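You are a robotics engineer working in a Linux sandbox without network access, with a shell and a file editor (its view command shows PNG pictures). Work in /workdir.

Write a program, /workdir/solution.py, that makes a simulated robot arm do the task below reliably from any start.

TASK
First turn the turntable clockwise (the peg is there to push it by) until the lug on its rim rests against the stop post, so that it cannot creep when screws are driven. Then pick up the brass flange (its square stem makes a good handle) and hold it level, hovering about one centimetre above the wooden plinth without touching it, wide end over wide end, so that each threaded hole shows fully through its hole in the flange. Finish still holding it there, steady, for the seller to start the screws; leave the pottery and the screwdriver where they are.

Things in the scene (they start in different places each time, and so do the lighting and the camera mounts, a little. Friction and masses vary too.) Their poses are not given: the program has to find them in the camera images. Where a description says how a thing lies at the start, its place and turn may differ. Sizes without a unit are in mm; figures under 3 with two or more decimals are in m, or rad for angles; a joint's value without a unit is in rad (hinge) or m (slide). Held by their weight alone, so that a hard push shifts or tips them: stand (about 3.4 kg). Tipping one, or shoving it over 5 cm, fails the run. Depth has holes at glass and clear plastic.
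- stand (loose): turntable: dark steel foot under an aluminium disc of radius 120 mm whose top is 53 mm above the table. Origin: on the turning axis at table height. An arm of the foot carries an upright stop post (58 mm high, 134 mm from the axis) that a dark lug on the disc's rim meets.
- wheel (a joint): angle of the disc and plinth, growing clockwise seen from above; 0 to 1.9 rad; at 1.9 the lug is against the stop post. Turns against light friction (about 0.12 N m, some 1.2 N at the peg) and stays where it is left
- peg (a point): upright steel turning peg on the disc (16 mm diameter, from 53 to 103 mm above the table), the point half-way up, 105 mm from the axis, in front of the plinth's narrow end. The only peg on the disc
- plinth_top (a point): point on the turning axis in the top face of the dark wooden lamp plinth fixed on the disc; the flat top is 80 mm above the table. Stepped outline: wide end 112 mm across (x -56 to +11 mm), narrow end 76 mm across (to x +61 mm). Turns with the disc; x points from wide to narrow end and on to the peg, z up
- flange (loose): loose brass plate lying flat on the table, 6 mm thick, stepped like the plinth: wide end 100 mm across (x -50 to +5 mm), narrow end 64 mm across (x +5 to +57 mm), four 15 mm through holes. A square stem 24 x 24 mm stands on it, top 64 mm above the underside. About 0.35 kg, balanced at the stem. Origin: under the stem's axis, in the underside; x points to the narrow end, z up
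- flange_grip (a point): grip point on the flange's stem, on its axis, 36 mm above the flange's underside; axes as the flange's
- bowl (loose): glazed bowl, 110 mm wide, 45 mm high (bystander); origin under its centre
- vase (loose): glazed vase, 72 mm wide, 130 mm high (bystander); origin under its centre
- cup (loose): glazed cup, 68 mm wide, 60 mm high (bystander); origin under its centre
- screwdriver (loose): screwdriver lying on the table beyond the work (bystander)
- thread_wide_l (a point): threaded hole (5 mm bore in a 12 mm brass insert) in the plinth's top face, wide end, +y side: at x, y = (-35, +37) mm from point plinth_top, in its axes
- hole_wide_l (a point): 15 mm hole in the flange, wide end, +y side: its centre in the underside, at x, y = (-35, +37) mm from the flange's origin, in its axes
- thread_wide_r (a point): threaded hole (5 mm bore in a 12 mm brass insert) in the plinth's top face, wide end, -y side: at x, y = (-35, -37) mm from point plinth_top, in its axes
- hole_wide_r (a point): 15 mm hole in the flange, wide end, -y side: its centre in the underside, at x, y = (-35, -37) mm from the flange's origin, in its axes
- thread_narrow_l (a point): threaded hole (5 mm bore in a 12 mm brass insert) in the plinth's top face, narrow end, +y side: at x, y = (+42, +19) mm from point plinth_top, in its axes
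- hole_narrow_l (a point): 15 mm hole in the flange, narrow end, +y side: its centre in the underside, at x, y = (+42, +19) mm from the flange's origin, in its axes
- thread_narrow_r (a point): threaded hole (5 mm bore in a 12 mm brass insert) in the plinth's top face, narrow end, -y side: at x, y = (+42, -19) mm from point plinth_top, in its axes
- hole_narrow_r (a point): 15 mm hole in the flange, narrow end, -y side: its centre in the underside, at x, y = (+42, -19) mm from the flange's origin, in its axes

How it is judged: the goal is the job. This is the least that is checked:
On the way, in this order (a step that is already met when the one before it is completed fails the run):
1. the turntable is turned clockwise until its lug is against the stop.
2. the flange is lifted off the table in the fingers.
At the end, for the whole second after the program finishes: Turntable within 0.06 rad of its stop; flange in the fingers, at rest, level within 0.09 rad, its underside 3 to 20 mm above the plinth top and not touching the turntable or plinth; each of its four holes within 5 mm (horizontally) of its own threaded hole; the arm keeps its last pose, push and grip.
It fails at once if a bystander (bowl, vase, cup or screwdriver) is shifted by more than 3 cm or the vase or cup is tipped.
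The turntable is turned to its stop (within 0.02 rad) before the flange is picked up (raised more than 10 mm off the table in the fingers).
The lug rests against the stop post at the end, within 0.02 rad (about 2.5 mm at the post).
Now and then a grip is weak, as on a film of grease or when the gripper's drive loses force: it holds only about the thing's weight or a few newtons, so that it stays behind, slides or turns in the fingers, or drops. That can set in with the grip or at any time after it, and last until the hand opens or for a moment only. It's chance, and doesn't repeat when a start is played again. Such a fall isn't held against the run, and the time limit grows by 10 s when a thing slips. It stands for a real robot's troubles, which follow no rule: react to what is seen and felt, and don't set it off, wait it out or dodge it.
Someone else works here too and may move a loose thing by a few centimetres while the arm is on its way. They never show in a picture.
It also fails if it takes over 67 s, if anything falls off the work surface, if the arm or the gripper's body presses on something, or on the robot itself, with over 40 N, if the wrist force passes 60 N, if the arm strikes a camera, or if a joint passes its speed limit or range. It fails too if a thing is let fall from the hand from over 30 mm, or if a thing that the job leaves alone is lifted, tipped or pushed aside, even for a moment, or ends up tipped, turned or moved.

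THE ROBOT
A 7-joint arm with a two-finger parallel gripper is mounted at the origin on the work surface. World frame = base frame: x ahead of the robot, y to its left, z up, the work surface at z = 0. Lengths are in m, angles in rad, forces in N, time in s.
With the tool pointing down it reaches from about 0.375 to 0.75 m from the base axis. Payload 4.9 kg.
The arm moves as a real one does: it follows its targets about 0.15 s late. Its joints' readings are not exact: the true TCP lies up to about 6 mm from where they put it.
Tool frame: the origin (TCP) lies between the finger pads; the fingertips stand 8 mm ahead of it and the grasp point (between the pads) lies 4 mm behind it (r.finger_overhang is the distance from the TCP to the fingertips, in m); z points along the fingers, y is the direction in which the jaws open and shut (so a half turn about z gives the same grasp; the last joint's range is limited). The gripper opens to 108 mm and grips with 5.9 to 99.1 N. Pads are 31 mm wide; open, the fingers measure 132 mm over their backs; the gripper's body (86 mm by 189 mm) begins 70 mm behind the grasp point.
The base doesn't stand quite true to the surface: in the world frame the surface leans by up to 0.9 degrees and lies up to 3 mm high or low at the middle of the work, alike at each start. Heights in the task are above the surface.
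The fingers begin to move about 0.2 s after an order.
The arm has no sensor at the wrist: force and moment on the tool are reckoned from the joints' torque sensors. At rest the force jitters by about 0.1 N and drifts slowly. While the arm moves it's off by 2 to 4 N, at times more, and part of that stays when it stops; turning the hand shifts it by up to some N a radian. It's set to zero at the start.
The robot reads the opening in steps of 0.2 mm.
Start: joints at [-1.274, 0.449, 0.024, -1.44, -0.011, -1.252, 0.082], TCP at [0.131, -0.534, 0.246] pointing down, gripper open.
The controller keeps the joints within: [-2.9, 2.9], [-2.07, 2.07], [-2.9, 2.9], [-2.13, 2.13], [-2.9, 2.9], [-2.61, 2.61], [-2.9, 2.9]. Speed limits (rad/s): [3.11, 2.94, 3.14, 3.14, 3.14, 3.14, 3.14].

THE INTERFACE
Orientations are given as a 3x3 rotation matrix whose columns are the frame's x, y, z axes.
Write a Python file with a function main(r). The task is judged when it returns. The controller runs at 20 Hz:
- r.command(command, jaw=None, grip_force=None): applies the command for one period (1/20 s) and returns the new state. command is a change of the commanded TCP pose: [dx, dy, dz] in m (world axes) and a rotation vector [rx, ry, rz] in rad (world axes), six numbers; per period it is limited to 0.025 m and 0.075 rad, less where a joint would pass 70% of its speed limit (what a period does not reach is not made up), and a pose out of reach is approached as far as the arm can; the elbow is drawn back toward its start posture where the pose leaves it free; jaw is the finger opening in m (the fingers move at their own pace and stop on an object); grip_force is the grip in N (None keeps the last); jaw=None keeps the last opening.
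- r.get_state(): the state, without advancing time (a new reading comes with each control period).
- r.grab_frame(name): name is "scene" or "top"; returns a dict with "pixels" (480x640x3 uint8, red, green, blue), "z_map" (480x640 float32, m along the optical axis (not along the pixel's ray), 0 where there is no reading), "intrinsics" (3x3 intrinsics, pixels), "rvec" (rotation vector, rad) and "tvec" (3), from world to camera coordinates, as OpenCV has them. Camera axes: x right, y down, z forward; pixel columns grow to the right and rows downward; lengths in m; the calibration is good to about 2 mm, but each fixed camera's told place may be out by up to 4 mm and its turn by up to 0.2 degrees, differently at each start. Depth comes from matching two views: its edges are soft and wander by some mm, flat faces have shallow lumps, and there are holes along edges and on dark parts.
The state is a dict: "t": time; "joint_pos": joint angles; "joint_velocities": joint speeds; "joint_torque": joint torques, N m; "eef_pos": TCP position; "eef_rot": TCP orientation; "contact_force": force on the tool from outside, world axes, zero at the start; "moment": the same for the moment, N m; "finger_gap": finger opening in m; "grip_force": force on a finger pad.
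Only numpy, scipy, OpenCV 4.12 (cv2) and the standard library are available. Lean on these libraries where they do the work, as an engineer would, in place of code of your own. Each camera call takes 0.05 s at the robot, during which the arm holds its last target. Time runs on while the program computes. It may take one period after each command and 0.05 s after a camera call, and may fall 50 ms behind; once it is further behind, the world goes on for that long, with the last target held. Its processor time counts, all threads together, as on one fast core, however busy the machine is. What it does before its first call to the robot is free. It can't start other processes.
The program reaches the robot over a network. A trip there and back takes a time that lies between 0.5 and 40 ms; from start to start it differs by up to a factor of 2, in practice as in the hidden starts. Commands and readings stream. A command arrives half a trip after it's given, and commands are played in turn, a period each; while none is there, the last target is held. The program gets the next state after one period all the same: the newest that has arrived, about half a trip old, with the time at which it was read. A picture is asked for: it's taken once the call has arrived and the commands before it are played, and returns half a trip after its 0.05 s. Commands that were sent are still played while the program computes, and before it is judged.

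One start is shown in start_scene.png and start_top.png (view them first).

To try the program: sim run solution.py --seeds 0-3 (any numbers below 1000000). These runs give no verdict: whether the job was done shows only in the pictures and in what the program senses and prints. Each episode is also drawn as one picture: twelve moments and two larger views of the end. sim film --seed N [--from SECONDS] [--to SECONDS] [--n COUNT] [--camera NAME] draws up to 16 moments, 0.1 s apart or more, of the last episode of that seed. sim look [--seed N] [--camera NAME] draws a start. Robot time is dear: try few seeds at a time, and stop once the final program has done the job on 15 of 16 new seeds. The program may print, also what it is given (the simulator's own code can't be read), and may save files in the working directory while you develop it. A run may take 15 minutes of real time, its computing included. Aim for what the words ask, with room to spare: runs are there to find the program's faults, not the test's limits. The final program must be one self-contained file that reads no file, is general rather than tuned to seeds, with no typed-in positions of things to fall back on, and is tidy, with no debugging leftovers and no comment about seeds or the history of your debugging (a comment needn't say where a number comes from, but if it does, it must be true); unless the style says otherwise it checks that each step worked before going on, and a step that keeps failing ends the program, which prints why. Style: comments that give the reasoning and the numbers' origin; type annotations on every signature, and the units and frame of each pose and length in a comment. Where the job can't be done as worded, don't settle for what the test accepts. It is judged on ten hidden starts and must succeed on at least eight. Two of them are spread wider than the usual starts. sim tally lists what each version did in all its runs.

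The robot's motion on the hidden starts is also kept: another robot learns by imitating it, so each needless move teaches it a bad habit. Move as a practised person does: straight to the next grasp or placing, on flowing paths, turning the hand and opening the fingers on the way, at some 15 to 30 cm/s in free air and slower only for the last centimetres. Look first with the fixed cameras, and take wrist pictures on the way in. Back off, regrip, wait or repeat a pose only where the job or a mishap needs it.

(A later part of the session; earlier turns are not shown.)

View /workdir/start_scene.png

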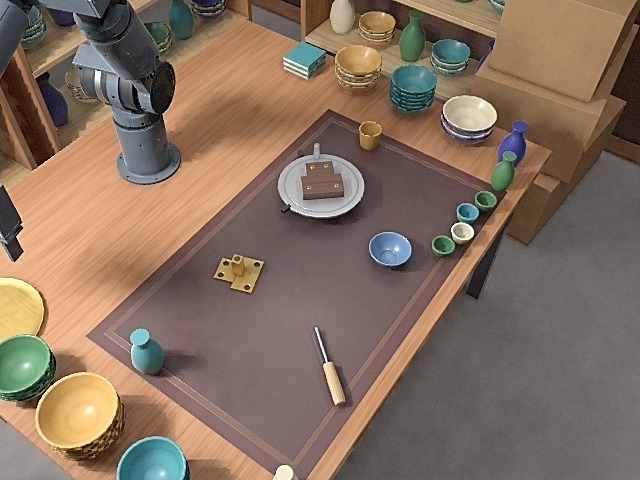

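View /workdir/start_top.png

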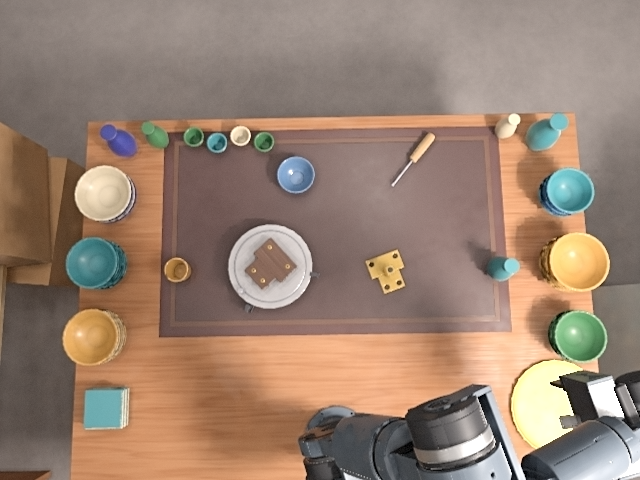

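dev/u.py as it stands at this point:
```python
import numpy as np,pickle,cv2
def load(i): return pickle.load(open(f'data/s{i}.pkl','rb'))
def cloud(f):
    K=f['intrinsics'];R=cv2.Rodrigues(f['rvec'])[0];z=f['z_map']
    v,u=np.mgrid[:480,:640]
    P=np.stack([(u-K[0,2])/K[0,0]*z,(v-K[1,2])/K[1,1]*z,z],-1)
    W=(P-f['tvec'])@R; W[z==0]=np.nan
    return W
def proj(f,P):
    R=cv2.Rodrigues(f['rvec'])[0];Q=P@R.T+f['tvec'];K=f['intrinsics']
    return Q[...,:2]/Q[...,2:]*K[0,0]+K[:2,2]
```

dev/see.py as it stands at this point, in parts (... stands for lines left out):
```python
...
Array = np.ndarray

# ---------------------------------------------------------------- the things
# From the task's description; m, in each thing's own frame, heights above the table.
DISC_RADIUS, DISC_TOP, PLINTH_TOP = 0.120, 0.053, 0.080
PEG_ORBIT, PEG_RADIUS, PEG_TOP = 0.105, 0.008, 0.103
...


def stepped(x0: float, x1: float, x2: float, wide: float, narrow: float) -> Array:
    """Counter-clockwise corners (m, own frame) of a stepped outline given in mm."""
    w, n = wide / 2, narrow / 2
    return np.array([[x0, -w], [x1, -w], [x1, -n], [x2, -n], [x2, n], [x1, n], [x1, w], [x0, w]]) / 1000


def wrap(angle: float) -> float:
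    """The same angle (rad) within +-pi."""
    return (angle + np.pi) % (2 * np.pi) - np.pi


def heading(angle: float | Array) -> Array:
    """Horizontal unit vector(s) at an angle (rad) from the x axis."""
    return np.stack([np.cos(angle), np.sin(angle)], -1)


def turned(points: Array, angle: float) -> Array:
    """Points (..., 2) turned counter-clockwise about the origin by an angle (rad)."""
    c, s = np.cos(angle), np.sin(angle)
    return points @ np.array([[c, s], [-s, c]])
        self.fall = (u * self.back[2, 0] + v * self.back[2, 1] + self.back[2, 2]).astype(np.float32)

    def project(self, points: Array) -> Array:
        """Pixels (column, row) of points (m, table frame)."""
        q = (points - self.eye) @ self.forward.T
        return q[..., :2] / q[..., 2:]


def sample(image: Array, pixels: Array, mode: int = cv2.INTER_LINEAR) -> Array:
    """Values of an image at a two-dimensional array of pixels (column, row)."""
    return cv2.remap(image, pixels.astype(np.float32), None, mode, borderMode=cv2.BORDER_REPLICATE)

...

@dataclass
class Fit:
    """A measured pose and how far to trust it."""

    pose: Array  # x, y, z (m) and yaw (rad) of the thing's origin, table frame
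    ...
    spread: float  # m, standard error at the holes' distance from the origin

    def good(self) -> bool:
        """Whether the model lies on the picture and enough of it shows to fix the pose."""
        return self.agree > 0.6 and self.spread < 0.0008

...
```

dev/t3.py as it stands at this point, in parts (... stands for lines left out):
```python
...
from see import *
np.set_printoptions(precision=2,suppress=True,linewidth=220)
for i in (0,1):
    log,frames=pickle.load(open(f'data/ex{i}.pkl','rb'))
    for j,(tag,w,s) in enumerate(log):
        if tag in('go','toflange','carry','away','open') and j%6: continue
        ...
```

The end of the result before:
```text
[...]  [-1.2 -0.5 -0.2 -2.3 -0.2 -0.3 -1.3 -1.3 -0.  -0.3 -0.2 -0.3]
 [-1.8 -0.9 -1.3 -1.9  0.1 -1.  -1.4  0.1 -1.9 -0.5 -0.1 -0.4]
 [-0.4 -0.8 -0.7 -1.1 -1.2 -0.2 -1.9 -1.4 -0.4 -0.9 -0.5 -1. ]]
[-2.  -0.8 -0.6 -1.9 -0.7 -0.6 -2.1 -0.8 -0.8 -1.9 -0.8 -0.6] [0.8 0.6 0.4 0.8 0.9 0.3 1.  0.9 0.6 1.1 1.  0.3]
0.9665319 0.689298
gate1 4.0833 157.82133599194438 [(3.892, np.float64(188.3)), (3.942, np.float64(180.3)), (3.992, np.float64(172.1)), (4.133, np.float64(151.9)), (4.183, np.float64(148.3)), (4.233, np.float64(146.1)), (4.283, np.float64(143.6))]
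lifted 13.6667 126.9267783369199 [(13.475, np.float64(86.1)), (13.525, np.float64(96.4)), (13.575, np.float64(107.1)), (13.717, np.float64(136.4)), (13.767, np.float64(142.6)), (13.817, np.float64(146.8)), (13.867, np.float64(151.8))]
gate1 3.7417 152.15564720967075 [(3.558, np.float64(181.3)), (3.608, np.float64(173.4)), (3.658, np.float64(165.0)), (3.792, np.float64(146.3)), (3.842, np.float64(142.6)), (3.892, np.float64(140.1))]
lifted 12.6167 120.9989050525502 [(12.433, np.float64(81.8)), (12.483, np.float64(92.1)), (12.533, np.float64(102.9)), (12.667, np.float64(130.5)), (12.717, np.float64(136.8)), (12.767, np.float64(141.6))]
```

```bash
cd /workdir; cat > solution.py <<'E'
"""Turn the turntable to its stop, then hold the flange a centimetre over the plinth, hole over hole.

Cameras and arm are each out by more than the 5 mm that a hole may be off, so the last step
compares flange and plinth in the same camera, where those errors cancel.

Frames: the "table frame" is the world frame with z counted from the table's surface. A "pose" is
(x, y, z, yaw, tilt x, tilt y) in the table frame, in m and rad: a turn about z, then a rotation
vector (tilt x, tilt y, 0). The hand's pose is that of the TCP with z pointing up the wrist and
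y along the jaws' travel.
"""
from __future__ import annotations

from collections import deque
from dataclasses import dataclass
from typing import Any, Callable, Iterable

import cv2
import numpy as np
from scipy.spatial.transform import Rotation

cv2.setNumThreads(1)  # processor time counts for all threads together

Array = np.ndarray

# ---------------------------------------------------------------- the things
# From the task's description; m, in each thing's own frame, whose origin is at table height.
DISC_RADIUS, DISC_TOP, PLINTH_TOP = 0.120, 0.053, 0.080
PEG_ORBIT, PEG_RADIUS, PEG_TOP = 0.105, 0.008, 0.103
POST_ORBIT, POST_TOP = 0.134, 0.058
PLATE, STEM_WIDTH, STEM_TOP = 0.006, 0.024, 0.064
HOLES = np.array([[-35, 37], [-35, -37], [42, 19], [42, -19]]) / 1000
HOLE_RADIUS, INSERT_RADIUS = 0.0075, 0.006
HOVER = 0.010  # m from the plinth's top to the flange's underside
WHEEL_RANGE = 1.9  # rad
POST_AT_STOP = 2.10  # rad counter-clockwise from the peg to the post once the lug is on it; measured in pictures


def stepped(x0: float, x1: float, x2: float, wide: float, narrow: float) -> Array:
    """Counter-clockwise corners (m, own frame) of a stepped outline given in mm."""
    w, n = wide / 2, narrow / 2
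    return np.array([[x0, -w], [x1, -w], [x1, -n], [x2, -n], [x2, n], [x1, n], [x1, w], [x0, w]]) / 1000


PLINTH_OUTLINE = stepped(-56, 11, 61, 112, 76)
FLANGE_OUTLINE = stepped(-50, 5, 57, 100, 64)
FLANGE_RADIUS = float(np.linalg.norm(FLANGE_OUTLINE, axis=1).max())  # m


# ---------------------------------------------------------------- geometry
def wrap(angle: float) -> float:
    """The same angle (rad) within +-pi."""
    return (angle + np.pi) % (2 * np.pi) - np.pi


def heading(angle: float | Array) -> Array:
    """Horizontal unit vector(s) at an angle (rad) from the x axis."""
    return np.stack([np.cos(angle), np.sin(angle)], -1)


def bearing(vector: Array) -> float:
    """Angle (rad) of a vector's horizontal part from the x axis."""
    return float(np.arctan2(vector[1], vector[0]))


def apart(a: Array, b: Array) -> float:
    """Horizontal distance (m) between two points or poses in the same frame."""
    return float(np.linalg.norm(a[:2] - b[:2]))


def turned(points: Array, angle: float) -> Array:
    """Points (..., 2) turned counter-clockwise about the origin by an angle (rad)."""
    c, s = np.cos(angle), np.sin(angle)
    return points @ np.array([[c, s], [-s, c]])


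def at_height(points: Array, z: float) -> Array:
    """Points (..., 2) given the height z; m, frame unchanged."""
    return np.concatenate([points, np.full((*points.shape[:-1], 1), z)], -1)


def level_pose(xy: Array, z: float, yaw: float) -> Array:
    """The untilted pose at xy and z (m) with a yaw (rad)."""
    return np.array([xy[0], xy[1], z, yaw, 0.0, 0.0])


def tilt(pose: Array) -> float:
    """How far (rad) a pose is from level."""
    return float(np.hypot(pose[4], pose[5]))


def axes(pose: Array) -> Array:
    """A pose's rotation matrix, from its own frame to the table frame."""
    return cv2.Rodrigues(np.array([pose[4], pose[5], 0.0]))[0] @ cv2.Rodrigues(np.array([0.0, 0.0, pose[3]]))[0]


def place(pose: Array, points: Array) -> Array:
    """Points (m, the pose's own frame) in the table frame."""
    return points @ axes(pose).T + pose[:3]


def pose_of(position: Array, rotation: Array, near_yaw: float) -> Array:
    """The pose of a position (m) and rotation matrix, with its yaw within pi of near_yaw (rad)."""
    up = rotation[:, 2]
    lean = np.arctan2(np.hypot(up[0], up[1]), up[2]) * heading(bearing(up) + np.pi / 2)
    yaw = bearing(cv2.Rodrigues(-np.r_[lean, 0.0])[0] @ rotation[:, 0])
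    return np.r_[position, near_yaw + wrap(yaw - near_yaw), lean]


def compose(a: Array, b: Array) -> Array:
    """The pose b, given in a's own frame, in the frame that a is given in."""
    return pose_of(place(a, b[:3]), axes(a) @ axes(b), a[3] + b[3])


def inverse(pose: Array) -> Array:
    """The pose of the outer frame in the pose's own frame."""
    back = axes(pose).T
    return pose_of(-back @ pose[:3], back, -pose[3])


def raised(pose: Array, by: float) -> Array:
    """The pose moved along its own z axis (m)."""
    return np.r_[pose[:3] + by * axes(pose)[:, 2], pose[3:]]


# ---------------------------------------------------------------- cameras
# m, table frame: where the arm can reach with the tool down, and a margin.
WORK_CENTRE, WORK_HALF = np.array([0.54, 0.0]), np.array([0.28, 0.54])
CELL = 0.003  # m, grid of the plan views: about one pixel of either camera


def in_work_area(points: Array, share: float = 1.0) -> Array:
    """Which points (m, table frame) lie over the work area, shrunk to a share of its size."""
    return (np.abs(points[..., :2] - WORK_CENTRE) < share * WORK_HALF).all(-1)


class Camera:
    """A fixed camera, referred to the table as it sees it, which takes out its errors of height and tilt."""

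    def __init__(self, frame: dict[str, Array]) -> None:
        rotation = cv2.Rodrigues(frame["rvec"])[0]
        eye = -rotation.T @ frame["tvec"]  # m, world frame
        back = rotation.T @ np.linalg.inv(frame["intrinsics"])  # pixel to ray, per m of depth
        v, u = np.indices(frame["z_map"].shape)
        rays = u[::4, ::4, None] * back[:, 0] + v[::4, ::4, None] * back[:, 1] + back[:, 2]
        cloud = (eye + rays * frame["z_map"][::4, ::4, None]).reshape(-1, 3)
        cloud = cloud[in_work_area(cloud, 0.85)]
        design = at_height(cloud[:, :2], 1.0)
        self.plane = np.zeros(3)  # world z of the table = plane . (x, y, 1), m
        for band in (0.025, 0.012, 0.009, 0.009):  # m; the depth noise measures about 3.5 mm
            flat = np.abs(cloud[:, 2] - design @ self.plane) < band
            self.plane = np.linalg.lstsq(design[flat], cloud[flat, 2], rcond=None)[0]
        level = np.eye(3)
        level[2, :2] = -self.plane[:2]
        self.eye = level @ eye - [0, 0, self.plane[2]]  # m, table frame
        self.back = level @ back
        self.forward = np.linalg.inv(self.back)
        self.fall = (u * self.back[2, 0] + v * self.back[2, 1] + self.back[2, 2]).astype(np.float32)

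    def project(self, points: Array) -> Array:
        """Pixels (column, row) of points (m, table frame)."""
        q = (points - self.eye) @ self.forward.T
        return q[..., :2] / q[..., 2:]

    def slide(self, pose: Array, z: float) -> Array:
        """The pose moved along its line of sight to the height z (m)."""
        ray = pose[:3] - self.eye
        return np.r_[pose[:3] + ray * (z - pose[2]) / ray[2], pose[3:]]


def sample(image: Array, pixels: Array, mode: int = cv2.INTER_LINEAR) -> Array:
    """Values of an image at a two-dimensional array of pixels (column, row)."""
    return cv2.remap(image, pixels.astype(np.float32), None, mode, borderMode=cv2.BORDER_REPLICATE)


class View:
    """One picture as brightness, brass colour and height above the table (m)."""

    def __init__(self, camera: Camera, frame: dict[str, Array]) -> None:
        self.camera = camera
        red, green, blue = cv2.split(frame["pixels"].astype(np.float32))
        self.grey = cv2.GaussianBlur(0.3 * red + 0.59 * green + 0.11 * blue, (5, 5), 0.7)
        # Brass lies between orange and yellow; the woods and the mat are redder, aluminium and glare paler.
        self.brass = ((green - blue > red - green) & (red > green - 10) & (blue < 0.9 * green)).astype(np.float32)
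        # Thin holes take the depth behind them; wide ones (dark parts of the arm) stay 0 and so count as very high.
        depth = frame["z_map"]
        self.depth = np.where(depth > 0, depth, cv2.dilate(depth, np.ones((3, 3))))
        self.height = cv2.medianBlur(np.float32(camera.eye[2]) + camera.fall * self.depth, 3)
        # Depth edges wander by a pixel or two, so whatever may hide something is grown by that much.
        self.cover = cv2.dilate(self.height, np.ones((5, 5)))

    def cloud(self, mask: Array) -> Array:
        """The points (m, table frame) that the masked pixels show."""
        v, u = np.nonzero(mask)
        rays = at_height(np.c_[u, v], 1.0) @ self.camera.back.T
        return self.camera.eye + rays * ((self.height[v, u] - self.camera.eye[2]) / rays[:, 2])[:, None]

    def plan(self, pose: Array, z: float, half: float | Array, shape: Array) -> tuple[Array, Array]:
        """How far (m) the scene rises over the plane z (m) of a pose's frame, and where it is brass.

        Rows run along that frame's y, columns along its x; a template of this shape can move by +- half (m).
        """
        nx, ny = np.round(np.ones(2) * half / CELL).astype(int) + len(shape) // 2
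        grid = CELL * np.dstack(np.meshgrid(np.arange(-nx, nx + 1), np.arange(-ny, ny + 1)))
        points = place(pose, at_height(grid, z))
        pixels = self.camera.project(points)
        return sample(self.height, pixels) - points[..., 2], sample(self.brass, pixels)


# ---------------------------------------------------------------- coarse search by templates
YAWS = np.arange(48) * 2 * np.pi / 48  # rad; half a step is under 5 mm at a corner, which the edge fit takes up


def template(outline: Array, band: float) -> Array:
    """+1 inside an outline (m, about the template's centre) and -1 in a band (m) around it."""
    n = int((np.linalg.norm(outline, axis=1).max() + band) / CELL) + 1
    inside = np.zeros((2 * n + 1, 2 * n + 1), np.uint8)
    cv2.fillPoly(inside, [np.round((outline / CELL + n) * 16).astype(np.int32)], 1, shift=4)
    shape = 2.0 * inside - (cv2.distanceTransform(1 - inside, cv2.DIST_L2, 5) * CELL <= band)
    return (shape / np.abs(shape).sum()).astype(np.float32)


DISC_TEMPLATE = template(DISC_RADIUS * heading(YAWS), 0.03)
PLINTH_TEMPLATES = [template(turned(PLINTH_OUTLINE, yaw), 0.02) for yaw in YAWS]
FLANGE_TEMPLATES = [template(turned(FLANGE_OUTLINE, yaw), 0.015) for yaw in YAWS]


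def matches(evidence: Array, templates: list[Array]) -> list[Array]:
    """Poses, in the plan view's frame, at which templates (one for each of the first YAWS) fit; best first."""
    scores, poses = [], []
    for shape, yaw in zip(templates, YAWS):
        response = cv2.matchTemplate(evidence.astype(np.float32), shape, cv2.TM_CCORR)
        _, score, _, cell = cv2.minMaxLoc(response)
        scores.append(score)
        poses.append(level_pose(CELL * (np.array(cell) - np.array(response.shape[::-1]) // 2), 0.0, yaw))
    peaks = (scores >= np.roll(scores, 1)) & (scores >= np.roll(scores, -1))
    return [poses[i] for i in np.argsort(scores)[::-1] if peaks[i]]


# ---------------------------------------------------------------- fine fit to edges
# An edge is a row (x, y, z, normal x, normal y, either): a point (m, own frame), its normal from the bright
# side to the dark one, and 1 if the other side may be the brighter after all.
def outline_edges(outline: Array, z: float) -> Array:
    """Edges every 3 mm along a bright face's outline at height z (m, own frame), clear of the corners."""
    rows = []
    for a, b in zip(outline, np.roll(outline, -1, 0)):
        length = np.linalg.norm(b - a)
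        along = (b - a) / length
        rows += [[*(a + s * along), z, along[1], -along[0], 0] for s in np.arange(0.004, length - 0.003, CELL)]
    return np.array(rows)


def circle_edges(centres: Array, radius: float, z: float, count: int) -> Array:
    """Edges around bright circles at height z (m, own frame)."""
    ring = heading(np.arange(count) * 2 * np.pi / count)
    return np.vstack([np.c_[at_height(centre + radius * ring, z), ring, np.zeros(count)] for centre in centres])


DARK_INSIDE = np.array([1, 1, 1, -1, -1, 1])
PLATE_EDGES = outline_edges(FLANGE_OUTLINE, PLATE)
HOLE_EDGES = circle_edges(HOLES, HOLE_RADIUS, PLATE, 16) * DARK_INSIDE
PLINTH_EDGES = outline_edges(PLINTH_OUTLINE, PLINTH_TOP) * DARK_INSIDE
INSERT_EDGES = circle_edges(HOLES, INSERT_RADIUS, PLINTH_TOP, 16)
RIM_EDGES = circle_edges(np.zeros((1, 2)), DISC_RADIUS, DISC_TOP, 120)
LEVER = 0.05  # m, about the holes' distance from the origin: makes turns comparable with shifts


@dataclass
class Fit:
    """A measured pose and how far to trust it."""

    pose: Array  # m and rad, table frame
    agree: float  # share of the unhidden model edges that lie on an edge in the picture
    spread: float  # m, standard error at the holes

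    def good(self) -> bool:
        """Whether the model lies on the picture and enough of it shows to fix the pose."""
        return self.agree > 0.6 and self.spread < 0.001


def edge_offsets(view: View, pixels: Array, across: Array, either: Array, reach: float) -> tuple[Array, Array]:
    """How far (pixels) along unit vectors, within +- reach, the brightness drops most, and where it really does."""
    steps = np.arange(-18, 19) / 4
    profile = sample(view.grey, pixels[:, None] + steps[:, None] * across[:, None], cv2.INTER_CUBIC)
    drop, offsets = profile[:, :-4] - profile[:, 4:], steps[2:-2]
    drop = np.where(either[:, None] > 0, np.abs(drop), drop)
    peak = np.argmax(np.where(np.abs(offsets) <= reach, drop, -np.inf), 1)
    before, top, after = (drop[np.arange(len(peak)), peak + i] for i in (-1, 0, 1))
    vertex = np.clip((after - before) / np.maximum(2 * top - before - after, 1e-3), -1, 1) / 8  # of a parabola
    return offsets[peak] + vertex, (top > 5) & (top >= np.maximum(before, after))  # 5 grey levels top the noise


def fit_edges(view: View, groups: list[Array], pose: Array, ceiling: float, may_tilt: bool = False) -> Fit:
    """Move a model from a first pose onto the picture's edges, keeping its height.

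    What is higher than the ceiling (m, own frame) hides the model. Glare makes bright faces look
    larger, so each group of edges may also swell by an amount of its own.
    """
    camera, edges = view.camera, np.vstack(groups)
    swell = np.repeat(np.eye(len(groups)), [len(group) for group in groups], 0)
    # The damping only keeps the equations solvable, except that it locks the tilt when asked to.
    damping = np.diag([1e3, 1e3] + [1e3 if may_tilt else 1e13] * 2 + [1e3] + [3.0] * len(groups))
    for reach in (3.5, 2.5, 1.5, 1.5):  # pixels
        points, rotation = place(pose, edges[:, :3]), axes(pose)
        pixels = camera.project(points)
        depth = (points - camera.eye) @ camera.forward[2]
        flow = (camera.forward[:2] - pixels[:, :, None] * camera.forward[2]) / depth[:, None, None]  # pixels per m
        along = np.einsum("nij,nj->ni", flow, np.c_[-edges[:, 4], edges[:, 3]] @ rotation[:, :2].T)
        across = np.c_[-along[:, 1], along[:, 0]] / np.linalg.norm(along, axis=1, keepdims=True)
        miss, found = edge_offsets(view, pixels, across, edges[:, 5], reach)
        limit = place(pose, at_height(edges[:, :2], ceiling))[:, 2]
        shown = sample(view.cover, pixels[None], cv2.INTER_NEAREST)[0] < limit
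        gain = np.einsum("ni,nij->nj", across, flow)
        design = np.c_[gain[:, :2], np.cross(points - pose[:3], gain) / LEVER, swell]
        change = np.zeros(design.shape[1])
        for width in (reach, reach / 2, reach / 3):  # reweighted least squares, closing in on the inliers
            weight = (found & shown) / (1 + ((miss - design @ change) / width) ** 2) ** 2
            normal = design.T @ (weight[:, None] * design) + damping
            change = np.linalg.solve(normal, design.T @ (weight * miss))
        pose = pose_of(pose[:3] + [*change[:2], 0], cv2.Rodrigues(change[2:5] / LEVER)[0] @ rotation, pose[3])
    on_edge = found & shown & (np.abs(miss - design @ change) < 0.6)
    variance = np.diag(np.linalg.inv(normal))[[0, 1, 4]].sum()  # m^2 for an error of one pixel; half is assumed
    return Fit(pose, on_edge.sum() / max(shown.sum(), 1), 0.5 * np.sqrt(variance))


def first_good(fits: Iterable[Fit | None]) -> Fit | None:
    """The first fit that can be trusted."""
    return next((fit for fit in fits if fit and fit.good()), None)


# ---------------------------------------------------------------- seeing the turntable
def fit_stand(view: View, pose: Array) -> Fit:
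    """Refine the turntable's pose: its axis at table height and the plinth's yaw."""
    towards = turned(view.camera.eye[:2] - pose[:2], -pose[3])
    # A side of the plinth that faces the camera meets the bright disc at its foot, the others at their top.
    plinth = PLINTH_EDGES.copy()
    plinth[plinth[:, 3:5] @ towards < 0, 2] = DISC_TOP
    # The disc's own side blurs the part of the rim that squarely faces the camera.
    rim = RIM_EDGES[RIM_EDGES[:, 3:5] @ towards < 0.15]
    return fit_edges(view, [plinth, INSERT_EDGES, rim], pose, PLINTH_TOP + 0.012)


def find_stand(view: View, centre: Array, half: float | Array) -> Fit | None:
    """Seek the turntable with its axis in centre +- half (m, table frame): the disc first, then the plinth on it."""
    origin = level_pose(centre, 0.0, 0.0)
    rise, _ = view.plan(origin, DISC_TOP, half, DISC_TEMPLATE)
    # Evidence is +1 for a surface at the right height, -1 for one below it and 0 where the place is hidden.
    evidence = 1.0 * (rise < PLINTH_TOP - DISC_TOP + 0.012) - 2.0 * (rise < -0.012)
    origin = compose(origin, matches(evidence, [DISC_TEMPLATE])[0])
    rise, _ = view.plan(origin, PLINTH_TOP, 0.006, PLINTH_TEMPLATES[0])
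    guesses = matches(1.0 * (rise < 0.012) - 2.0 * (rise < -0.008), PLINTH_TEMPLATES)
    return first_good(fit_stand(view, compose(origin, guess)) for guess in guesses[:3])


def find_stop(view: View, stand: Array) -> float | None:
    """The yaw (rad, table frame) that the plinth will have at the stop, from the post beside the turntable's pose."""
    angles = np.arange(POST_AT_STOP - WHEEL_RANGE - 0.1, POST_AT_STOP + 0.06, 0.005)  # ends short of the lug
    radii = POST_ORBIT + np.arange(-0.003, 0.0061, 0.001)
    ring = place(stand, at_height(radii[:, None, None] * heading(angles), POST_TOP - 0.003))
    height = sample(view.height, view.camera.project(ring))
    solid = (np.clip((height - 0.025) / 0.02, 0, 1) * (height < POST_TOP + 0.012)).mean(0)
    smooth = np.convolve(solid, np.ones(21) / 21, "same")  # about the post's width
    if smooth.max() < 0.4:
        return None
    near = np.abs(angles - angles[np.argmax(smooth)]) < 0.125
    return stand[3] + np.average(angles[near], weights=solid[near]) - POST_AT_STOP


# ---------------------------------------------------------------- seeing the flange
# m, flange frame: the plate's top, 6 mm clear of its outline and 8 mm clear of the stem.
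PLATE_POINTS = np.array([
    [x, y, PLATE] for x in np.arange(-0.05, 0.06, CELL) for y in np.arange(-0.048, 0.05, CELL)
    if cv2.pointPolygonTest(FLANGE_OUTLINE.astype(np.float32), (x, y), True) > 0.006 and max(abs(x), abs(y)) > 0.02
])


def fit_flange(view: View, pose: Array, may_tilt: bool = False) -> Fit:
    """Refine the flange's pose, keeping its height."""
    # The plate's near edges border on its own dark sides, the far ones on whatever lies behind.
    plate = PLATE_EDGES.copy()
    plate[:, 5] = plate[:, 3:5] @ ((view.camera.eye - pose[:3]) @ axes(pose))[:2] < 0
    return fit_edges(view, [plate, HOLE_EDGES], pose, PLATE + 0.02, may_tilt)


def at_seen_height(view: View, pose: Array) -> Array:
    """The flange's pose moved along the line of sight to where the depth picture has its plate (good to 1 mm)."""
    points = place(pose, PLATE_POINTS)
    pixels = view.camera.project(points)[None]
    rise = sample(view.height, pixels)[0] - points[:, 2]
    shown = sample(view.cover, pixels, cv2.INTER_NEAREST)[0] - points[:, 2] < 0.02
    return view.camera.slide(pose, pose[2] + np.median(rise[shown])) if shown.any() else pose


def match_flange(view: View, near: Array, half: float, templates: list[Array]) -> Fit | None:
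    """Seek the flange within +- half (m) of a pose, in that pose's plane, and measure its height and tilt too."""
    rise, brass = view.plan(near, PLATE, half, templates[0])
    evidence = (2 * brass * (rise > -0.02) - 1) * (rise < 0.015)  # 0 where hidden
    fits = (fit_flange(view, compose(near, guess)) for guess in matches(evidence, templates)[:4])
    return first_good(fit_flange(view, at_seen_height(view, fit.pose), True) for fit in fits)


def plate_plane(points: Array) -> Array:
    """A pose of the flange (yaw unknown) whose plate holds most of the points (m, table frame), by random sampling."""
    design = at_height(points[:, :2] - points[:, :2].mean(0), 1.0)
    triples = np.random.default_rng(0).integers(len(points), size=(80, 3))
    planes = np.einsum("nij,nj->ni", np.linalg.pinv(design[triples]), points[triples, 2])
    plane = planes[np.argmax((np.abs(design @ planes.T - points[:, 2:]) < 0.004).sum(0))]
    for _ in range(2):
        flat = np.abs(design @ plane - points[:, 2]) < 0.005
        plane = np.linalg.lstsq(design[flat], points[flat, 2], rcond=None)[0]
    rotation = Rotation.align_vectors([-plane[0], -plane[1], 1.0], [0.0, 0.0, 1.0])[0].as_matrix()
    return raised(pose_of(points[flat].mean(0), rotation, 0.0), -PLATE)


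def find_flange(view: View, near: Array) -> Fit | None:
    """Seek the flange, lying anyhow face up, among the brass-coloured patches, from the one nearest a pose."""
    brass = (view.brass > 0) & (view.height < 0.25)
    _, labels, stats, _ = cv2.connectedComponentsWithStats(brass.astype(np.uint8))
    points, labels = view.cloud(brass), labels[brass]
    large = np.flatnonzero(stats[1:, cv2.CC_STAT_AREA] > 150) + 1  # the whole flange covers some 1000 pixels
    centres = [np.median(points[labels == label], 0) for label in large]
    # Height counts most: it tells the plate from pottery of the same colour.
    centres = sorted(filter(in_work_area, centres), key=lambda c: np.linalg.norm((c - near[:3]) * [1, 1, 10]))
    patches = (points[np.linalg.norm(points - centre, axis=1) < FLANGE_RADIUS] for centre in centres[:4])
    return first_good(match_flange(view, plate_plane(patch), 0.03, FLANGE_TEMPLATES) for patch in patches
                      if len(patch) > 100)


def see_flange(view: View, near: Array) -> Array | None:
    """The pose of the flange, which was last at a pose near; 12 mm is about what cameras and arm can disagree by."""
    fit = match_flange(view, near, 0.012, FLANGE_TEMPLATES[:1]) or find_flange(view, near)
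    return fit.pose if fit else None


def see_lying_flange(view: View, near: Array) -> Array | None:
    """As see_flange, but if it lies on the table or plinth, their known heights take the place of the measured one."""
    pose = see_flange(view, near)
    for z in (0.0, PLINTH_TOP):
        if pose is not None and abs(pose[2] - z) < 0.006 and tilt(pose) < 0.08:
            return fit_flange(view, level_pose(view.camera.slide(pose, z), z, pose[3])).pose
    return pose


# ---------------------------------------------------------------- paths
PERIOD = 0.05  # s
FAST, SLOW = 0.28, 0.12  # m/s in free air, and close to things
SPIN = 1.35  # rad/s, under the controller's 1.5
ACCELERATION = 0.7  # m/s^2
SWEEP = FLANGE_RADIUS + 0.015  # m around the TCP that the flange or the open fingers take up, with a margin
CLEARANCE = 0.015  # m kept over what is passed
INNER_REACH = 0.40  # m from the base axis, a little outside the arm's 0.375


def rounded(start: Array, corner: Array, end: Array) -> Array:
    """Rows along the parabola from start to end that cuts a corner; units and frame are the arguments'."""
    t = np.linspace(0, 1, 25)[:, None]
    return (1 - t) ** 2 * start + 2 * t * (1 - t) * corner + t ** 2 * end


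def timed(path: Array, speed: float, first: float, last: float, acceleration: float = ACCELERATION) -> Array:
    """One pose per period along a path of poses, at up to speed, entering at first and leaving at last (m/s)."""
    steps = np.diff(path, axis=0)
    # A turn counts as the distance that takes as long.
    lengths = np.linalg.norm([np.linalg.norm(steps[:, :3], axis=1),
                              np.linalg.norm(steps[:, 3:], axis=1) * speed / SPIN], 4, axis=0)
    marks = np.r_[0, np.cumsum(lengths + 1e-9)]
    s, ds = np.linspace(0, marks[-1], max(int(marks[-1] / 0.004), 4) + 1, retstep=True)
    even = np.stack([np.interp(s, marks, column) for column in path.T], 1)
    bend = np.linalg.norm(np.diff(even[:, :3], 2, axis=0), axis=1) / ds ** 2
    limit = np.minimum(speed ** 2, np.r_[first ** 2, 2 * acceleration / (bend + 1e-9), last ** 2])  # of speed^2
    v = np.sqrt((limit + 2 * acceleration * np.abs(s[:, None] - s)).min(1))
    times = np.r_[0, np.cumsum(2 * ds / (v[1:] + v[:-1]))]
    ticks = np.linspace(0, times[-1], max(round(times[-1] / PERIOD), 1) + 1)[1:]
    stage = np.minimum(np.searchsorted(times, ticks) - 1, len(s) - 2)
    dt = ticks - times[stage]
    done = s[stage] + dt * (v[stage] + dt / 2 * (np.diff(v) / np.diff(times))[stage])
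    return np.stack([np.interp(done, marks, column) for column in path.T], 1)


def arch(start: Array, end: Array, obstacles: Array, hang: float) -> Array:
    """Hand poses along the flattest arch between two poses that clears obstacles (points, m, table frame).

    hang is how far (m) the fingers or the flange reach below the TCP.
    """
    bulge = max(INNER_REACH - np.linalg.norm(start[:2] + end[:2]) / 2, 0.0)

    def poses(profile: Array) -> Array:
        """Poses for rows (share of the way, height in m), swung outward where the way passes near the base."""
        share = profile[:, :1]
        path = start + share * (end - start)
        path[:, :2] *= 1 + 4 * share * (1 - share) * bulge / np.linalg.norm(path[:, :2], axis=1, keepdims=True)
        path[:, 2] = profile[:, 1]
        return path

    def lowest(path: Array) -> Array:
        """The least safe height (m) of the TCP at each pose."""
        near = np.linalg.norm(path[:, None, :2] - obstacles[:, :2], axis=2) < SWEEP
        return (near * obstacles[:, 2]).max(1) + hang + CLEARANCE

    shares = np.linspace(0, 1, 40)
    floor = lowest(poses(np.c_[shares, shares]))
    z0, z1 = max(start[2], floor[0]), max(end[2], floor[-1])
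    top = max(floor.max(), z1) + min(0.035, 0.15 * apart(start, end))
    for cut in (0.5, 0.3, 0.15, 0.05):
        left, right = np.array([0, max(z0, top)]), np.array([1, top])
        rise, fall = left + cut * (right - left), right + cut * (left - right)
        profile = np.vstack([rounded(np.array([0, z0]), left, rise), np.linspace(rise, fall, 12)[1:-1],
                             rounded(fall, right, np.array([1, z1]))])
        path = poses(profile)
        if (path[:, 2] > lowest(path) - 0.003).all():
            break
    return np.vstack([start, path, end])


# ---------------------------------------------------------------- the arm
class Mishap(Exception):
    """A step did not work, and the job has to be taken up again from how things are now."""


class Arm:
    """Streams hand poses to the robot and takes pictures."""

    def __init__(self, robot: Any, plane: Array, cameras: dict[str, Camera]) -> None:
        self.robot, self.cameras = robot, cameras
        self.plane = plane  # world z of the table = plane . (x, y, 1), m
        self.state = robot.get_state()
        self.target = np.zeros(6)  # the commanded hand pose
        self.target = self.pose()
        self.sent: deque[Array] = deque(maxlen=8)  # the last commanded poses
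        self.speed = 0.0  # m/s at which the last path ended
        self.jaw: float | None = None  # m

    def world(self, pose: Array) -> Array:
        """A pose's position (m) in the world frame."""
        return pose[:3] + [0, 0, self.plane @ [pose[0], pose[1], 1]]

    def pose(self) -> Array:
        """The hand's pose as the joints read it."""
        x, y, z = self.state["eef_pos"]
        position = np.array([x, y, z - self.plane @ [x, y, 1]])
        return pose_of(position, self.state["eef_rot"] * [1, -1, -1], self.target[3])

    def step(self, pose: Array) -> None:
        """Command a hand pose for one period."""
        # Commands are changes, and what a joint limit cuts off is not made up. When the hand is slow it
        # should be where it was sent four periods ago; if it is not, take that into the commanded pose.
        if len(self.sent) == self.sent.maxlen and np.abs(self.sent[-1] - self.sent[0]).max() < 0.005:
            lost = self.pose() - self.sent[-4]
            if np.linalg.norm(lost[:3]) > 0.004 or np.linalg.norm(lost[3:]) > 0.02:
                self.target = self.target + lost
                self.sent.clear()
        turn = cv2.Rodrigues(axes(pose) @ axes(self.target).T)[0].ravel()
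        change = np.r_[self.world(pose) - self.world(self.target), turn]
        share = min(1.0, 0.0245 / max(np.linalg.norm(change[:3]), 1e-9), 0.074 / max(np.linalg.norm(turn), 1e-9))
        self.state = self.robot.command(share * change, self.jaw, GRIP_FORCE)
        self.target = self.target + share * (pose - self.target)
        self.sent.append(self.target)

    def follow(self, poses: Iterable[Array], *checks: Callable[[], None]) -> None:
        """Command one hand pose per period, running the checks after each."""
        self.speed = 0.0
        for pose in poses:
            self.step(pose)
            for check in checks:
                check()

    def glide(self, path: Array, speed: float, last: float, *checks: Callable[[], None]) -> None:
        """Move along a path of hand poses at up to speed, ending at the speed last (m/s)."""
        self.follow(timed(path, speed, self.speed, last), *checks)
        self.speed = last

    def wait(self, periods: int, *checks: Callable[[], None]) -> None:
        """Keep the commanded pose."""
        self.follow([self.target] * periods, *checks)

    def bump_check(self) -> Callable[[], None]:
        """A check for a descent: it lifts the hand off whatever it lands on."""
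        free = self.state["contact_force"][2]

        def check() -> None:
            """Raise a Mishap at 14 N, well over what the motion itself makes of the reading."""
            if self.state["contact_force"][2] - free > 14:
                self.follow([raised(self.pose(), 0.008)] * 4)
                raise Mishap("the hand met something on its way down")

        return check

    def look(self, name: str = "scene") -> tuple[View, Array]:
        """A picture, and the hand's pose when it was taken: by measurement 0.06 s before the next reading."""
        before, then = self.pose(), self.state["t"]
        frame = self.robot.grab_frame(name)
        self.state = self.robot.get_state()
        share = np.clip(1 - 0.06 / max(self.state["t"] - then, 1e-3), 0, 1)
        return View(self.cameras[name], frame), before + share * (self.pose() - before)


# ---------------------------------------------------------------- the job
TRIES = 6
GRIP_FORCE = 25.0  # N: ample for 3.4 N of weight, yet the stem slides before a collision overloads the wrist
GRIP_HEIGHT = 0.036  # m, TCP over the flange's underside
PEG_JAW, STEM_JAW = 0.056, 0.090  # m, leaving 20 mm beside the peg and 33 mm beside the stem
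PUSH_HEIGHT = 0.085  # m, TCP over the table: the fingertips pass over the post and the gripper's body over the vase
PEG_PLAY = PEG_JAW / 2 - PEG_RADIUS  # m by which the TCP leads the peg that a pad pushes
CREEP = 0.015  # m/s into the stop; the whole stand slides at some 4 N, so any overrun moves it
BODY_HALF, BODY_BOTTOM = np.array([0.043, 0.095]), 0.074  # m, the gripper's body in the hand's frame


def wrist_strain(pose: Array) -> float:
    """A cost for hand poses that bring the last joint (+-2.9 rad, give or take the elbow's swing) near its limit."""
    return 10 * max(abs(pose[3] - bearing(pose)) - 2.2, 0.0)


class Job:
    """What is known of the scene, and the steps of the job."""

    def __init__(self, robot: Any) -> None:
        """Survey the table with both cameras while the arm is still out of the way."""
        frames = {name: robot.grab_frame(name) for name in ("top", "scene")}
        cameras = {name: Camera(frame) for name, frame in frames.items()}
        top, scene = (View(cameras[name], frames[name]) for name in ("top", "scene"))
        from_top = find_stand(top, WORK_CENTRE, WORK_HALF)
        from_side = from_top and (first_good([fit_stand(scene, from_top.pose)]) or find_stand(scene, from_top.pose, 0.02))
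        if not from_side:
            raise Mishap("the turntable does not show in both cameras")
        # The mean of the two cameras is the best guess, and both are shifted to agree with it.
        self.stand = level_pose((from_top.pose + from_side.pose) / 2, 0.0, from_side.pose[3])
        self.spread = from_side.spread  # m, of the stand's pose
        for view, fit in ((top, from_top), (scene, from_side)):
            view.camera.eye[:2] += self.stand[:2] - fit.pose[:2]
        stop = find_stop(top, self.stand) or find_stop(scene, self.stand)
        anywhere = level_pose(WORK_CENTRE, 0.0, 0.0)
        flange = see_lying_flange(top, anywhere)
        flange = see_lying_flange(scene, anywhere) if flange is None else flange
        if stop is None or flange is None:
            raise Mishap("the stop post does not show" if stop is None else "the flange does not show")
        self.stop_yaw = stop  # rad, the plinth's yaw at the stop
        self.slack = 0.06  # rad by which stop_yaw may be out
        self.stopped = False  # whether the wheel has been pushed to the stop
        self.flange = flange  # its pose where it lies
        self.spot = flange  # its pose where it last lay on the table
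        self.hold: Array | None = None  # its pose in the hand's frame while it is gripped
        points = top.cloud((top.height > 0.02) & (top.cover < 0.2))[::3]  # higher things are the arm
        others = (np.linalg.norm(points[:, :2] - self.stand[:2], axis=1) > POST_ORBIT + 0.03) & (
            np.linalg.norm(points[:, :2] - flange[:2], axis=1) > 0.04)
        self.bystanders = points[others & in_work_area(points)]  # m, table frame
        self.arm = Arm(robot, (cameras["top"].plane + cameras["scene"].plane) / 2, cameras)
        self.fingertips = robot.finger_overhang  # m below the TCP

    # ------------------------------------------------------------ keeping track
    def obstacles(self) -> Array:
        """Points (m, table frame) on top of everything that the hand must pass over."""
        stand = np.vstack([at_height((POST_ORBIT + 0.008) * heading(YAWS), POST_TOP), PLINTH_EDGES[::4, :3],
                           [PEG_ORBIT, 0, PEG_TOP]])
        stem = [place(self.flange, np.array([0, 0, STEM_TOP]))] if self.hold is None else []
        return np.vstack([self.bystanders, place(self.stand, stand), *stem])

    def watch_stand(self, view: View, covered: bool = False) -> bool:
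        """Bring the turntable's pose up to date, if it shows; covered by the flange, only if it has clearly moved."""
        fit = first_good([fit_stand(view, self.stand)]) or find_stand(view, self.stand, 0.08)
        if fit is None:
            return False
        shift, turn = apart(fit.pose, self.stand), wrap(fit.pose[3] - self.stand[3])
        pose = level_pose(fit.pose, 0.0, self.stand[3] + turn)
        if shift > 0.008:  # the whole stand was moved, post and all
            self.stop_yaw, self.slack = find_stop(view, pose) or self.stop_yaw + turn, 0.06
        if shift > 0.0025 or abs(turn) > 0.012 or (fit.spread < self.spread and not covered):
            self.stand, self.spread = pose, fit.spread
        if self.stand[3] - self.stop_yaw > self.slack:
            self.stopped = False
        return True

    def check_stopped(self) -> None:
        """Raise a Mishap unless the lug is against the post."""
        if not self.stopped:
            raise Mishap("the turntable is not at its stop")

    def watch_flange(self, view: View) -> bool:
        """Bring the lying flange's pose up to date, if it shows."""
        pose = see_lying_flange(view, self.flange)
        if pose is not None:
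            self.flange = np.r_[pose[:3], self.flange[3] + wrap(pose[3] - self.flange[3]), pose[4:]]
        return pose is not None

    def stem_in_jaws(self) -> bool:
        """Whether the fingers stand as far apart as the stem is wide."""
        return abs(self.arm.state["finger_gap"] - STEM_WIDTH) < 0.003

    def check_grip(self) -> None:
        """Raise a Mishap if the fingers have lost the stem or their force."""
        if not self.stem_in_jaws():
            raise Mishap("the stem is not between the fingers")
        if self.arm.state["grip_force"] < GRIP_FORCE / 2:
            raise Mishap("the grip has lost its force")

    def see_held(self, view: View, hand: Array) -> Array | None:
        """The held flange's pose, if it shows; raises a Mishap if it has slid or turned in the fingers."""
        expected = compose(hand, self.hold)
        seen = see_flange(view, expected)
        if seen is None:
            return None
        seen[3] = expected[3] + wrap(seen[3] - expected[3])
        if abs(seen[2] - expected[2]) > 0.006 or np.linalg.norm(seen[4:] - expected[4:]) > 0.06:
            self.hold = compose(inverse(hand), seen)
            raise Mishap("the flange has slipped in the fingers")
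        # From the side, an error of height shows as a shift of about as much. The arm's reckoning and
        # the depth picture are each good to a millimetre or so, hence their mean.
        pose = view.camera.slide(seen, (seen[2] + expected[2]) / 2)
        if np.linalg.norm(seen[4:] - expected[4:]) < 0.035:  # within what the picture can tell
            pose[4:] = expected[4:]
        return fit_flange(view, pose).pose

    # ------------------------------------------------------------ turning
    def pusher(self, yaw: float, z: float, flip: float) -> Array:
        """The hand pose, at height z (m), whose trailing pad lies flat on the peg when the plinth has this yaw (rad)."""
        return level_pose(self.stand[:2] + turned(np.array([PEG_ORBIT, -PEG_PLAY]), yaw), z, yaw + flip)

    def turn_to_stop(self) -> None:
        """Push the peg round between loose fingers, which cannot force the stand off its axis."""
        arm, lead = self.arm, PEG_PLAY / PEG_ORBIT  # rad by which the hand starts early, to straddle the peg evenly
        gate = PEG_TOP + self.fingertips + 0.025  # m, TCP height

        def cost(flip: float) -> float:
            """How awkward the push is with the hand turned by flip (rad)."""
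            first, last = self.pusher(self.stand[3] + lead, gate, flip), self.pusher(self.stop_yaw, gate, flip)
            return abs(first[3] - arm.target[3]) + wrist_strain(first) + wrist_strain(last)

        flip = min(np.arange(-4, 5) * np.pi, key=cost)
        arm.jaw = PEG_JAW
        above = self.pusher(self.stand[3] + lead, gate, flip)
        arm.glide(arch(arm.target, above, self.obstacles(), self.fingertips), FAST, SLOW)
        self.watch_stand(arm.look()[0])  # someone may have moved it meanwhile

        start, entry = self.stand[3], self.stand[3] + lead
        creep_from = min(self.stop_yaw + 0.08, entry - 0.08)  # rad; 8 mm covers the usual error of arm and camera
        turn_in = rounded(np.array([entry, PUSH_HEIGHT + 0.015]), np.array([entry, PUSH_HEIGHT]),
                          np.array([entry - 0.07, PUSH_HEIGHT]))
        sweep = at_height(np.linspace(entry - 0.07, creep_from, 40)[:, None], PUSH_HEIGHT)
        path = [self.pusher(yaw, z, flip) for yaw, z in [(entry, gate - 0.012), *turn_in, *sweep]]
        # Braking gently keeps the disc from coasting away from the pad.
        poses = list(timed(np.array([arm.target, *path]), SLOW, arm.speed, CREEP, 0.4))
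        poses += [self.pusher(yaw, PUSH_HEIGHT, flip)
                  for yaw in np.arange(creep_from, self.stop_yaw - 0.15, -CREEP * PERIOD / PEG_ORBIT)[1:]]
        felt = self.push(poses, flip)

        # Take the pad off the peg at once: the command is ahead of the hand.
        arm.follow([self.pusher(arm.pose()[3] - flip + 0.06, PUSH_HEIGHT, flip)])
        self.stand, self.spread = level_pose(self.stand, 0.0, self.stop_yaw), np.inf
        self.stopped = True
        view = arm.look()[0]
        self.watch_flange(view)
        if self.watch_stand(view) or self.watch_stand(arm.look("top")[0]):
            self.stopped |= felt and abs(self.stand[3] - start) < 0.01  # pushed again, and it would not turn
            self.check_stopped()
            self.stop_yaw, self.slack = self.stand[3], 0.015
        else:
            self.stopped = felt
            self.check_stopped()

    def push(self, poses: list[Array], flip: float) -> bool:
        """Follow hand poses until the lug is felt to meet the post; returns whether it was.

        The wrist's reading wanders by more than the stand can resist, but the pad's is steady. It shows
        half the push: 0.6 N while the disc turns, and was measured at 1.6 N or more against the post.
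        """
        arm, bump = self.arm, self.arm.bump_check()
        recent: deque[float] = deque([np.inf], maxlen=5)
        for pose in poses:
            arm.follow([pose], bump)
            force = arm.state["grip_force"]
            if arm.pose()[3] - flip < self.stop_yaw + 0.2 and force > max(np.median(recent) + 0.35, 1.0):
                return True
            recent.append(force)
        return False

    # ------------------------------------------------------------ picking
    def choose_grasp(self) -> tuple[Array, float]:
        """The flange's pose in the hand for the best of the stem's four grasps, and the plinth's yaw (rad) to turn it to."""
        arm, obstacles = self.arm, self.obstacles()
        side = bearing(arm.cameras["scene"].eye - self.stand[:3])

        def cost(choice: tuple[Array, float]) -> float:
            """Turning (rad), and penalties for the wrist's limit, the body's room and the camera's view at the end."""
            hold, yaw = choice
            grasp, end = compose(self.flange, inverse(hold)), level_pose(self.stand, 0.0, yaw - hold[3])
            around = place(inverse(grasp), obstacles)
            struck = ((np.abs(around[:, :2]) < BODY_HALF + 0.015).all(1) & (around[:, 2] > BODY_BOTTOM - 0.01)).any()
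            return (abs(grasp[3] - arm.target[3]) + abs(end[3] - grasp[3]) + wrist_strain(grasp) + wrist_strain(end)
                    + 20 * struck + 2 * abs(np.sin(end[3] - side)))

        nearest = self.flange[3] + wrap(self.stand[3] - self.flange[3])
        quarters = round((self.flange[3] - arm.target[3]) / (np.pi / 2)) + np.arange(-3, 4)
        return min(((level_pose(np.zeros(2), -GRIP_HEIGHT, quarter * np.pi / 2), nearest + turns * 2 * np.pi)
                    for quarter in quarters for turns in (-1, 0, 1)), key=cost)

    def pick(self) -> float:
        """Grip the stem; returns the yaw (rad, whole turns included) that the flange is to be turned to."""
        arm = self.arm
        hold, yaw = self.choose_grasp()
        grasp = compose(self.flange, inverse(hold))
        over_stem = STEM_TOP - GRIP_HEIGHT + self.fingertips + CLEARANCE  # m above the grasp
        offset = compose(inverse(grasp), arm.target)
        if np.hypot(offset[0], offset[1]) < 0.012 and np.abs(offset[3:]).max() < 0.2:  # after a slip, it may be
            corner = raised(grasp, np.clip(offset[2] / 2, 0, over_stem))
        else:
            arm.jaw = STEM_JAW
            arm.glide(arch(arm.target, raised(grasp, over_stem + 0.02), self.obstacles(), self.fingertips), FAST, SLOW)
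            view = arm.look()[0]  # someone may have moved things meanwhile
            self.watch_stand(view, covered=apart(self.flange, self.stand) < DISC_RADIUS)
            self.check_stopped()
            self.watch_flange(view)
            grasp = compose(self.flange, inverse(hold))
            if apart(raised(grasp, over_stem + 0.02), arm.target) > 0.08 or wrist_strain(grasp) > 3:
                raise Mishap("the flange was moved")
            corner = raised(grasp, over_stem)
        descent = timed(np.vstack([rounded(arm.target, corner, 0.8 * corner + 0.2 * grasp), grasp]), SLOW, arm.speed, 0)

        # The fingers start 0.2 s late and take 0.5 s to close, which leaves time for a last look.
        bump = arm.bump_check()
        arm.follow(descent[:-3], bump)
        arm.jaw = 0.0
        arm.follow(descent[-3:], bump)
        aimed = self.flange
        self.watch_flange(arm.look()[0])
        if apart(aimed, self.flange) > 0.006 or abs(aimed[3] - self.flange[3]) > 0.15:
            raise Mishap("the flange was moved")
        for _ in range(24):
            arm.wait(1)
            if arm.state["grip_force"] > 0.8 * GRIP_FORCE and self.stem_in_jaws():
                break
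        self.check_grip()
        arm.wait(1)
        self.hold = np.r_[0, 0, compose(inverse(arm.pose()), self.flange)[2], hold[3:]]
        if abs(self.flange[2]) < 0.001:
            self.spot = self.flange
        return yaw

    # ------------------------------------------------------------ holding it over the plinth
    def hand_for(self, flange: Array) -> Array:
        """The hand pose that puts the held flange at a pose."""
        return compose(flange, inverse(self.hold))

    def hover_pose(self, near_yaw: float) -> Array:
        """The flange's goal pose, with its yaw within pi of near_yaw (rad)."""
        return level_pose(self.stand, PLINTH_TOP + HOVER, near_yaw + wrap(self.stand[3] - near_yaw))

    def hang(self) -> float:
        """How far (m) the held flange's lowest edge is below the TCP, with the hand as it is now."""
        flange = compose(self.arm.target, self.hold)
        return self.arm.target[2] - flange[2] + FLANGE_RADIUS * np.sin(tilt(flange))

    def carry(self, yaw: float) -> None:
        """Lift the flange, turn it to about a yaw (rad) on the way and lower it to its hover."""
        arm = self.arm
        lifted = arm.target + [0, 0, 0.035, 0, 0, 0]
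        arm.glide(np.array([arm.target, lifted]), SLOW, SLOW, self.check_grip)
        self.see_held(*arm.look())  # a weak grip is best found out while the flange is low
        # From 40 mm up, a flange that has slid to the fingertips still clears the plinth.
        above = self.hand_for(raised(self.hover_pose(yaw), 0.03))
        if apart(above, arm.target) > 0.02 or abs(above[3] - arm.target[3]) > 0.2:
            arm.glide(arch(arm.target, above, self.obstacles(), self.hang()), FAST, 0.06, self.check_grip)
        view, hand = arm.look()
        self.watch_stand(view, covered=True)
        seen = self.see_held(view, hand)
        self.check_stopped()
        # The stand's pose is the camera's, so the hand is led by where that camera sees the flange.
        error = np.zeros(6) if seen is None else (seen - compose(hand, self.hold)) * [1, 1, 0, 1, 0, 0]
        goal = self.hand_for(self.hover_pose(yaw) - error)
        path = rounded(arm.target, np.r_[goal[:2], (goal[2] + arm.target[2]) / 2, goal[3:]], goal)
        arm.glide(path, SLOW, 0, self.check_grip, arm.bump_check())

    def align(self) -> None:
        """Measure the flange against the plinth at rest, and correct until hole lies over hole."""
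        arm = self.arm
        for _ in range(5):
            arm.wait(5, self.check_grip)  # the arm follows some 0.18 s late
            poses = []
            for _ in range(2):
                view, hand = arm.look()
                seen = self.see_held(view, hand)
                poses += [] if seen is None else [seen]
                arm.wait(1, self.check_grip)
            self.watch_stand(view, covered=True)
            self.check_stopped()
            if not poses:
                continue
            flange = np.mean(poses, 0)
            goal = self.hover_pose(flange[3])
            holes = at_height(HOLES, 0.0)
            miss = np.linalg.norm((place(flange, holes) - place(goal, holes))[:, :2], axis=1).max()
            steady = np.linalg.norm(poses[-1][:3] - poses[0][:3]) < 0.002
            if miss < 0.0012 and abs(flange[2] - goal[2]) < 0.0025 and tilt(flange) < 0.035 and steady:
                print(f"holding the flange {1000 * (flange[2] - PLINTH_TOP):.1f} mm over the plinth, "
                      f"worst hole seen {1000 * miss:.1f} mm off")
                return
            corrected = compose(goal, compose(inverse(flange), arm.target))
            arm.glide(np.array([arm.target, corrected]), SLOW / 2, 0, self.check_grip, arm.bump_check())
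        raise Mishap("the flange cannot be seen to settle over the holes")

    # ------------------------------------------------------------ mishaps
    def set_down(self) -> None:
        """Put a badly held flange down in the nearest safe place: only opening the hand is sure to cure a weak grip."""
        arm = self.arm
        view, hand = arm.look()
        seen = see_flange(view, compose(hand, self.hold))
        if seen is not None:
            self.hold[[2, 4, 5]] = compose(inverse(hand), seen)[[2, 4, 5]]
        flange, obstacles = compose(arm.target, self.hold), self.obstacles()
        spots = [level_pose(self.spot, 0.0, flange[3] + wrap(self.spot[3] - flange[3])),
                 level_pose(self.stand, PLINTH_TOP, flange[3])]
        if np.linalg.norm(obstacles[:, :2] - flange[:2], axis=1).min() > SWEEP:
            spots.append(level_pose(flange, 0.0, flange[3]))
        spot = min(spots, key=lambda pose: apart(pose, flange))
        goal = level_pose(spot, spot[2] + self.hang() + 0.002, spot[3] - self.hold[3])

        def check() -> None:
            """Raise a Mishap once the flange has fallen."""
            if not self.stem_in_jaws():
                raise Mishap("the flange fell")

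        if apart(goal, arm.target) > 0.015:
            arm.glide(arch(arm.target, raised(goal, 0.02), obstacles, self.hang()), FAST, SLOW, check)
        arm.glide(np.array([arm.target, goal]), SLOW, 0, check, arm.bump_check())

    def recover(self) -> None:
        """Empty the hand and find out how things lie."""
        arm = self.arm
        if self.hold is not None:
            if self.stem_in_jaws():
                try:
                    self.set_down()
                except Mishap as mishap:
                    print(f"while setting it down: {mishap}")
            self.flange = compose(arm.target, self.hold)
            self.flange[2:] = PLINTH_TOP * (apart(self.flange, self.stand) < DISC_RADIUS), self.flange[3], 0, 0
            self.hold = None
        if arm.jaw == 0.0:
            arm.jaw = STEM_JAW
            arm.wait(14)  # the time the fingers take to open, in which a fallen flange also comes to rest
        for attempt in range(2):
            for name in ("scene", "top"):
                view = arm.look(name)[0]
                if self.watch_flange(view):
                    self.watch_stand(view, covered=apart(self.flange, self.stand) < DISC_RADIUS + FLANGE_RADIUS)
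                    return
            if attempt == 0:  # the arm may be hiding it
                swing = -np.sign(arm.target[1] or 1.0) * 0.5  # rad about the base, toward the middle of the table
                aside = level_pose(turned(arm.target[:2], swing), 0.22, arm.target[3] + swing)
                arm.glide(arch(arm.target, aside, self.obstacles(), self.fingertips), FAST, 0)
        raise Mishap("the flange does not show face up anywhere")

    def run(self) -> None:
        """Do the job, taking it up again after each mishap; raises a Mishap if that does not help."""
        for tries_left in reversed(range(TRIES)):
            try:
                if not self.stopped:
                    self.turn_to_stop()
                self.carry(self.pick())
                self.align()
                return
            except Mishap as mishap:
                print(f"{self.arm.state['t']:.1f} s: {mishap}")
                self.recover()
                if not tries_left:
                    raise


def main(r: Any) -> None:
    """Run the job on the robot r."""
    try:
        Job(r).run()
    except Mishap as mishap:
        print(f"giving up: {mishap}")
E
cat > dev/t6.py <<'E'
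import sys,time,pickle; sys.path.insert(0,'dev'); sys.path.insert(0,'.')
from u import load
from solution import *
np.set_printoptions(precision=2,suppress=True,linewidth=220)
U=np.array([1e3,1e3,1e3,57.3,57.3,57.3])
class R:
    finger_overhang=.008
    def __init__(s,i): s.s,s.f=load(i)
    def grab_frame(s,n): return s.f[n][0]
    def get_state(s): return s.s
for i in range(12):
    r=R(i);t=time.process_time();j=Job(r);t=time.process_time()-t
    v=View(j.arm.cameras['scene'],r.f['scene'][1]);t1=time.process_time();a=see_flange(v,j.flange);t1=time.process_time()-t1;b=find_flange(v,np.array([.5,0,0.]))
    print(i,j.stand[:4]*U[:4],'%.3f %.3f'%(j.stop_yaw,find_stop(v,j.stand)),j.flange*U,a*U,b.pose*U,len(j.bystanders),'%.3f %.3f'%(t,t1))
for i in (0,1):
    log,frames=pickle.load(open(f'data/ex{i}.pkl','rb'));C={n:Camera(f) for t,n,f,s in frames[:2]}
    for tag,n,f,s in frames:
        if n=='scene' or tag=='truth':
            v=View(C[n],f);b=find_flange(v,np.r_[s['eef_pos'][:2],max(0,s['eef_pos'][2]-.04)])
            print(tag,n,b and (b.pose*U,round(b.agree,2),round(b.spread*1e3,2)),b and fit_flange(v,level_pose(v.camera.slide(b.pose,.09),.09,b.pose[3])).pose[:4]*U[:4])
E
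python3 dev/t6.py
```

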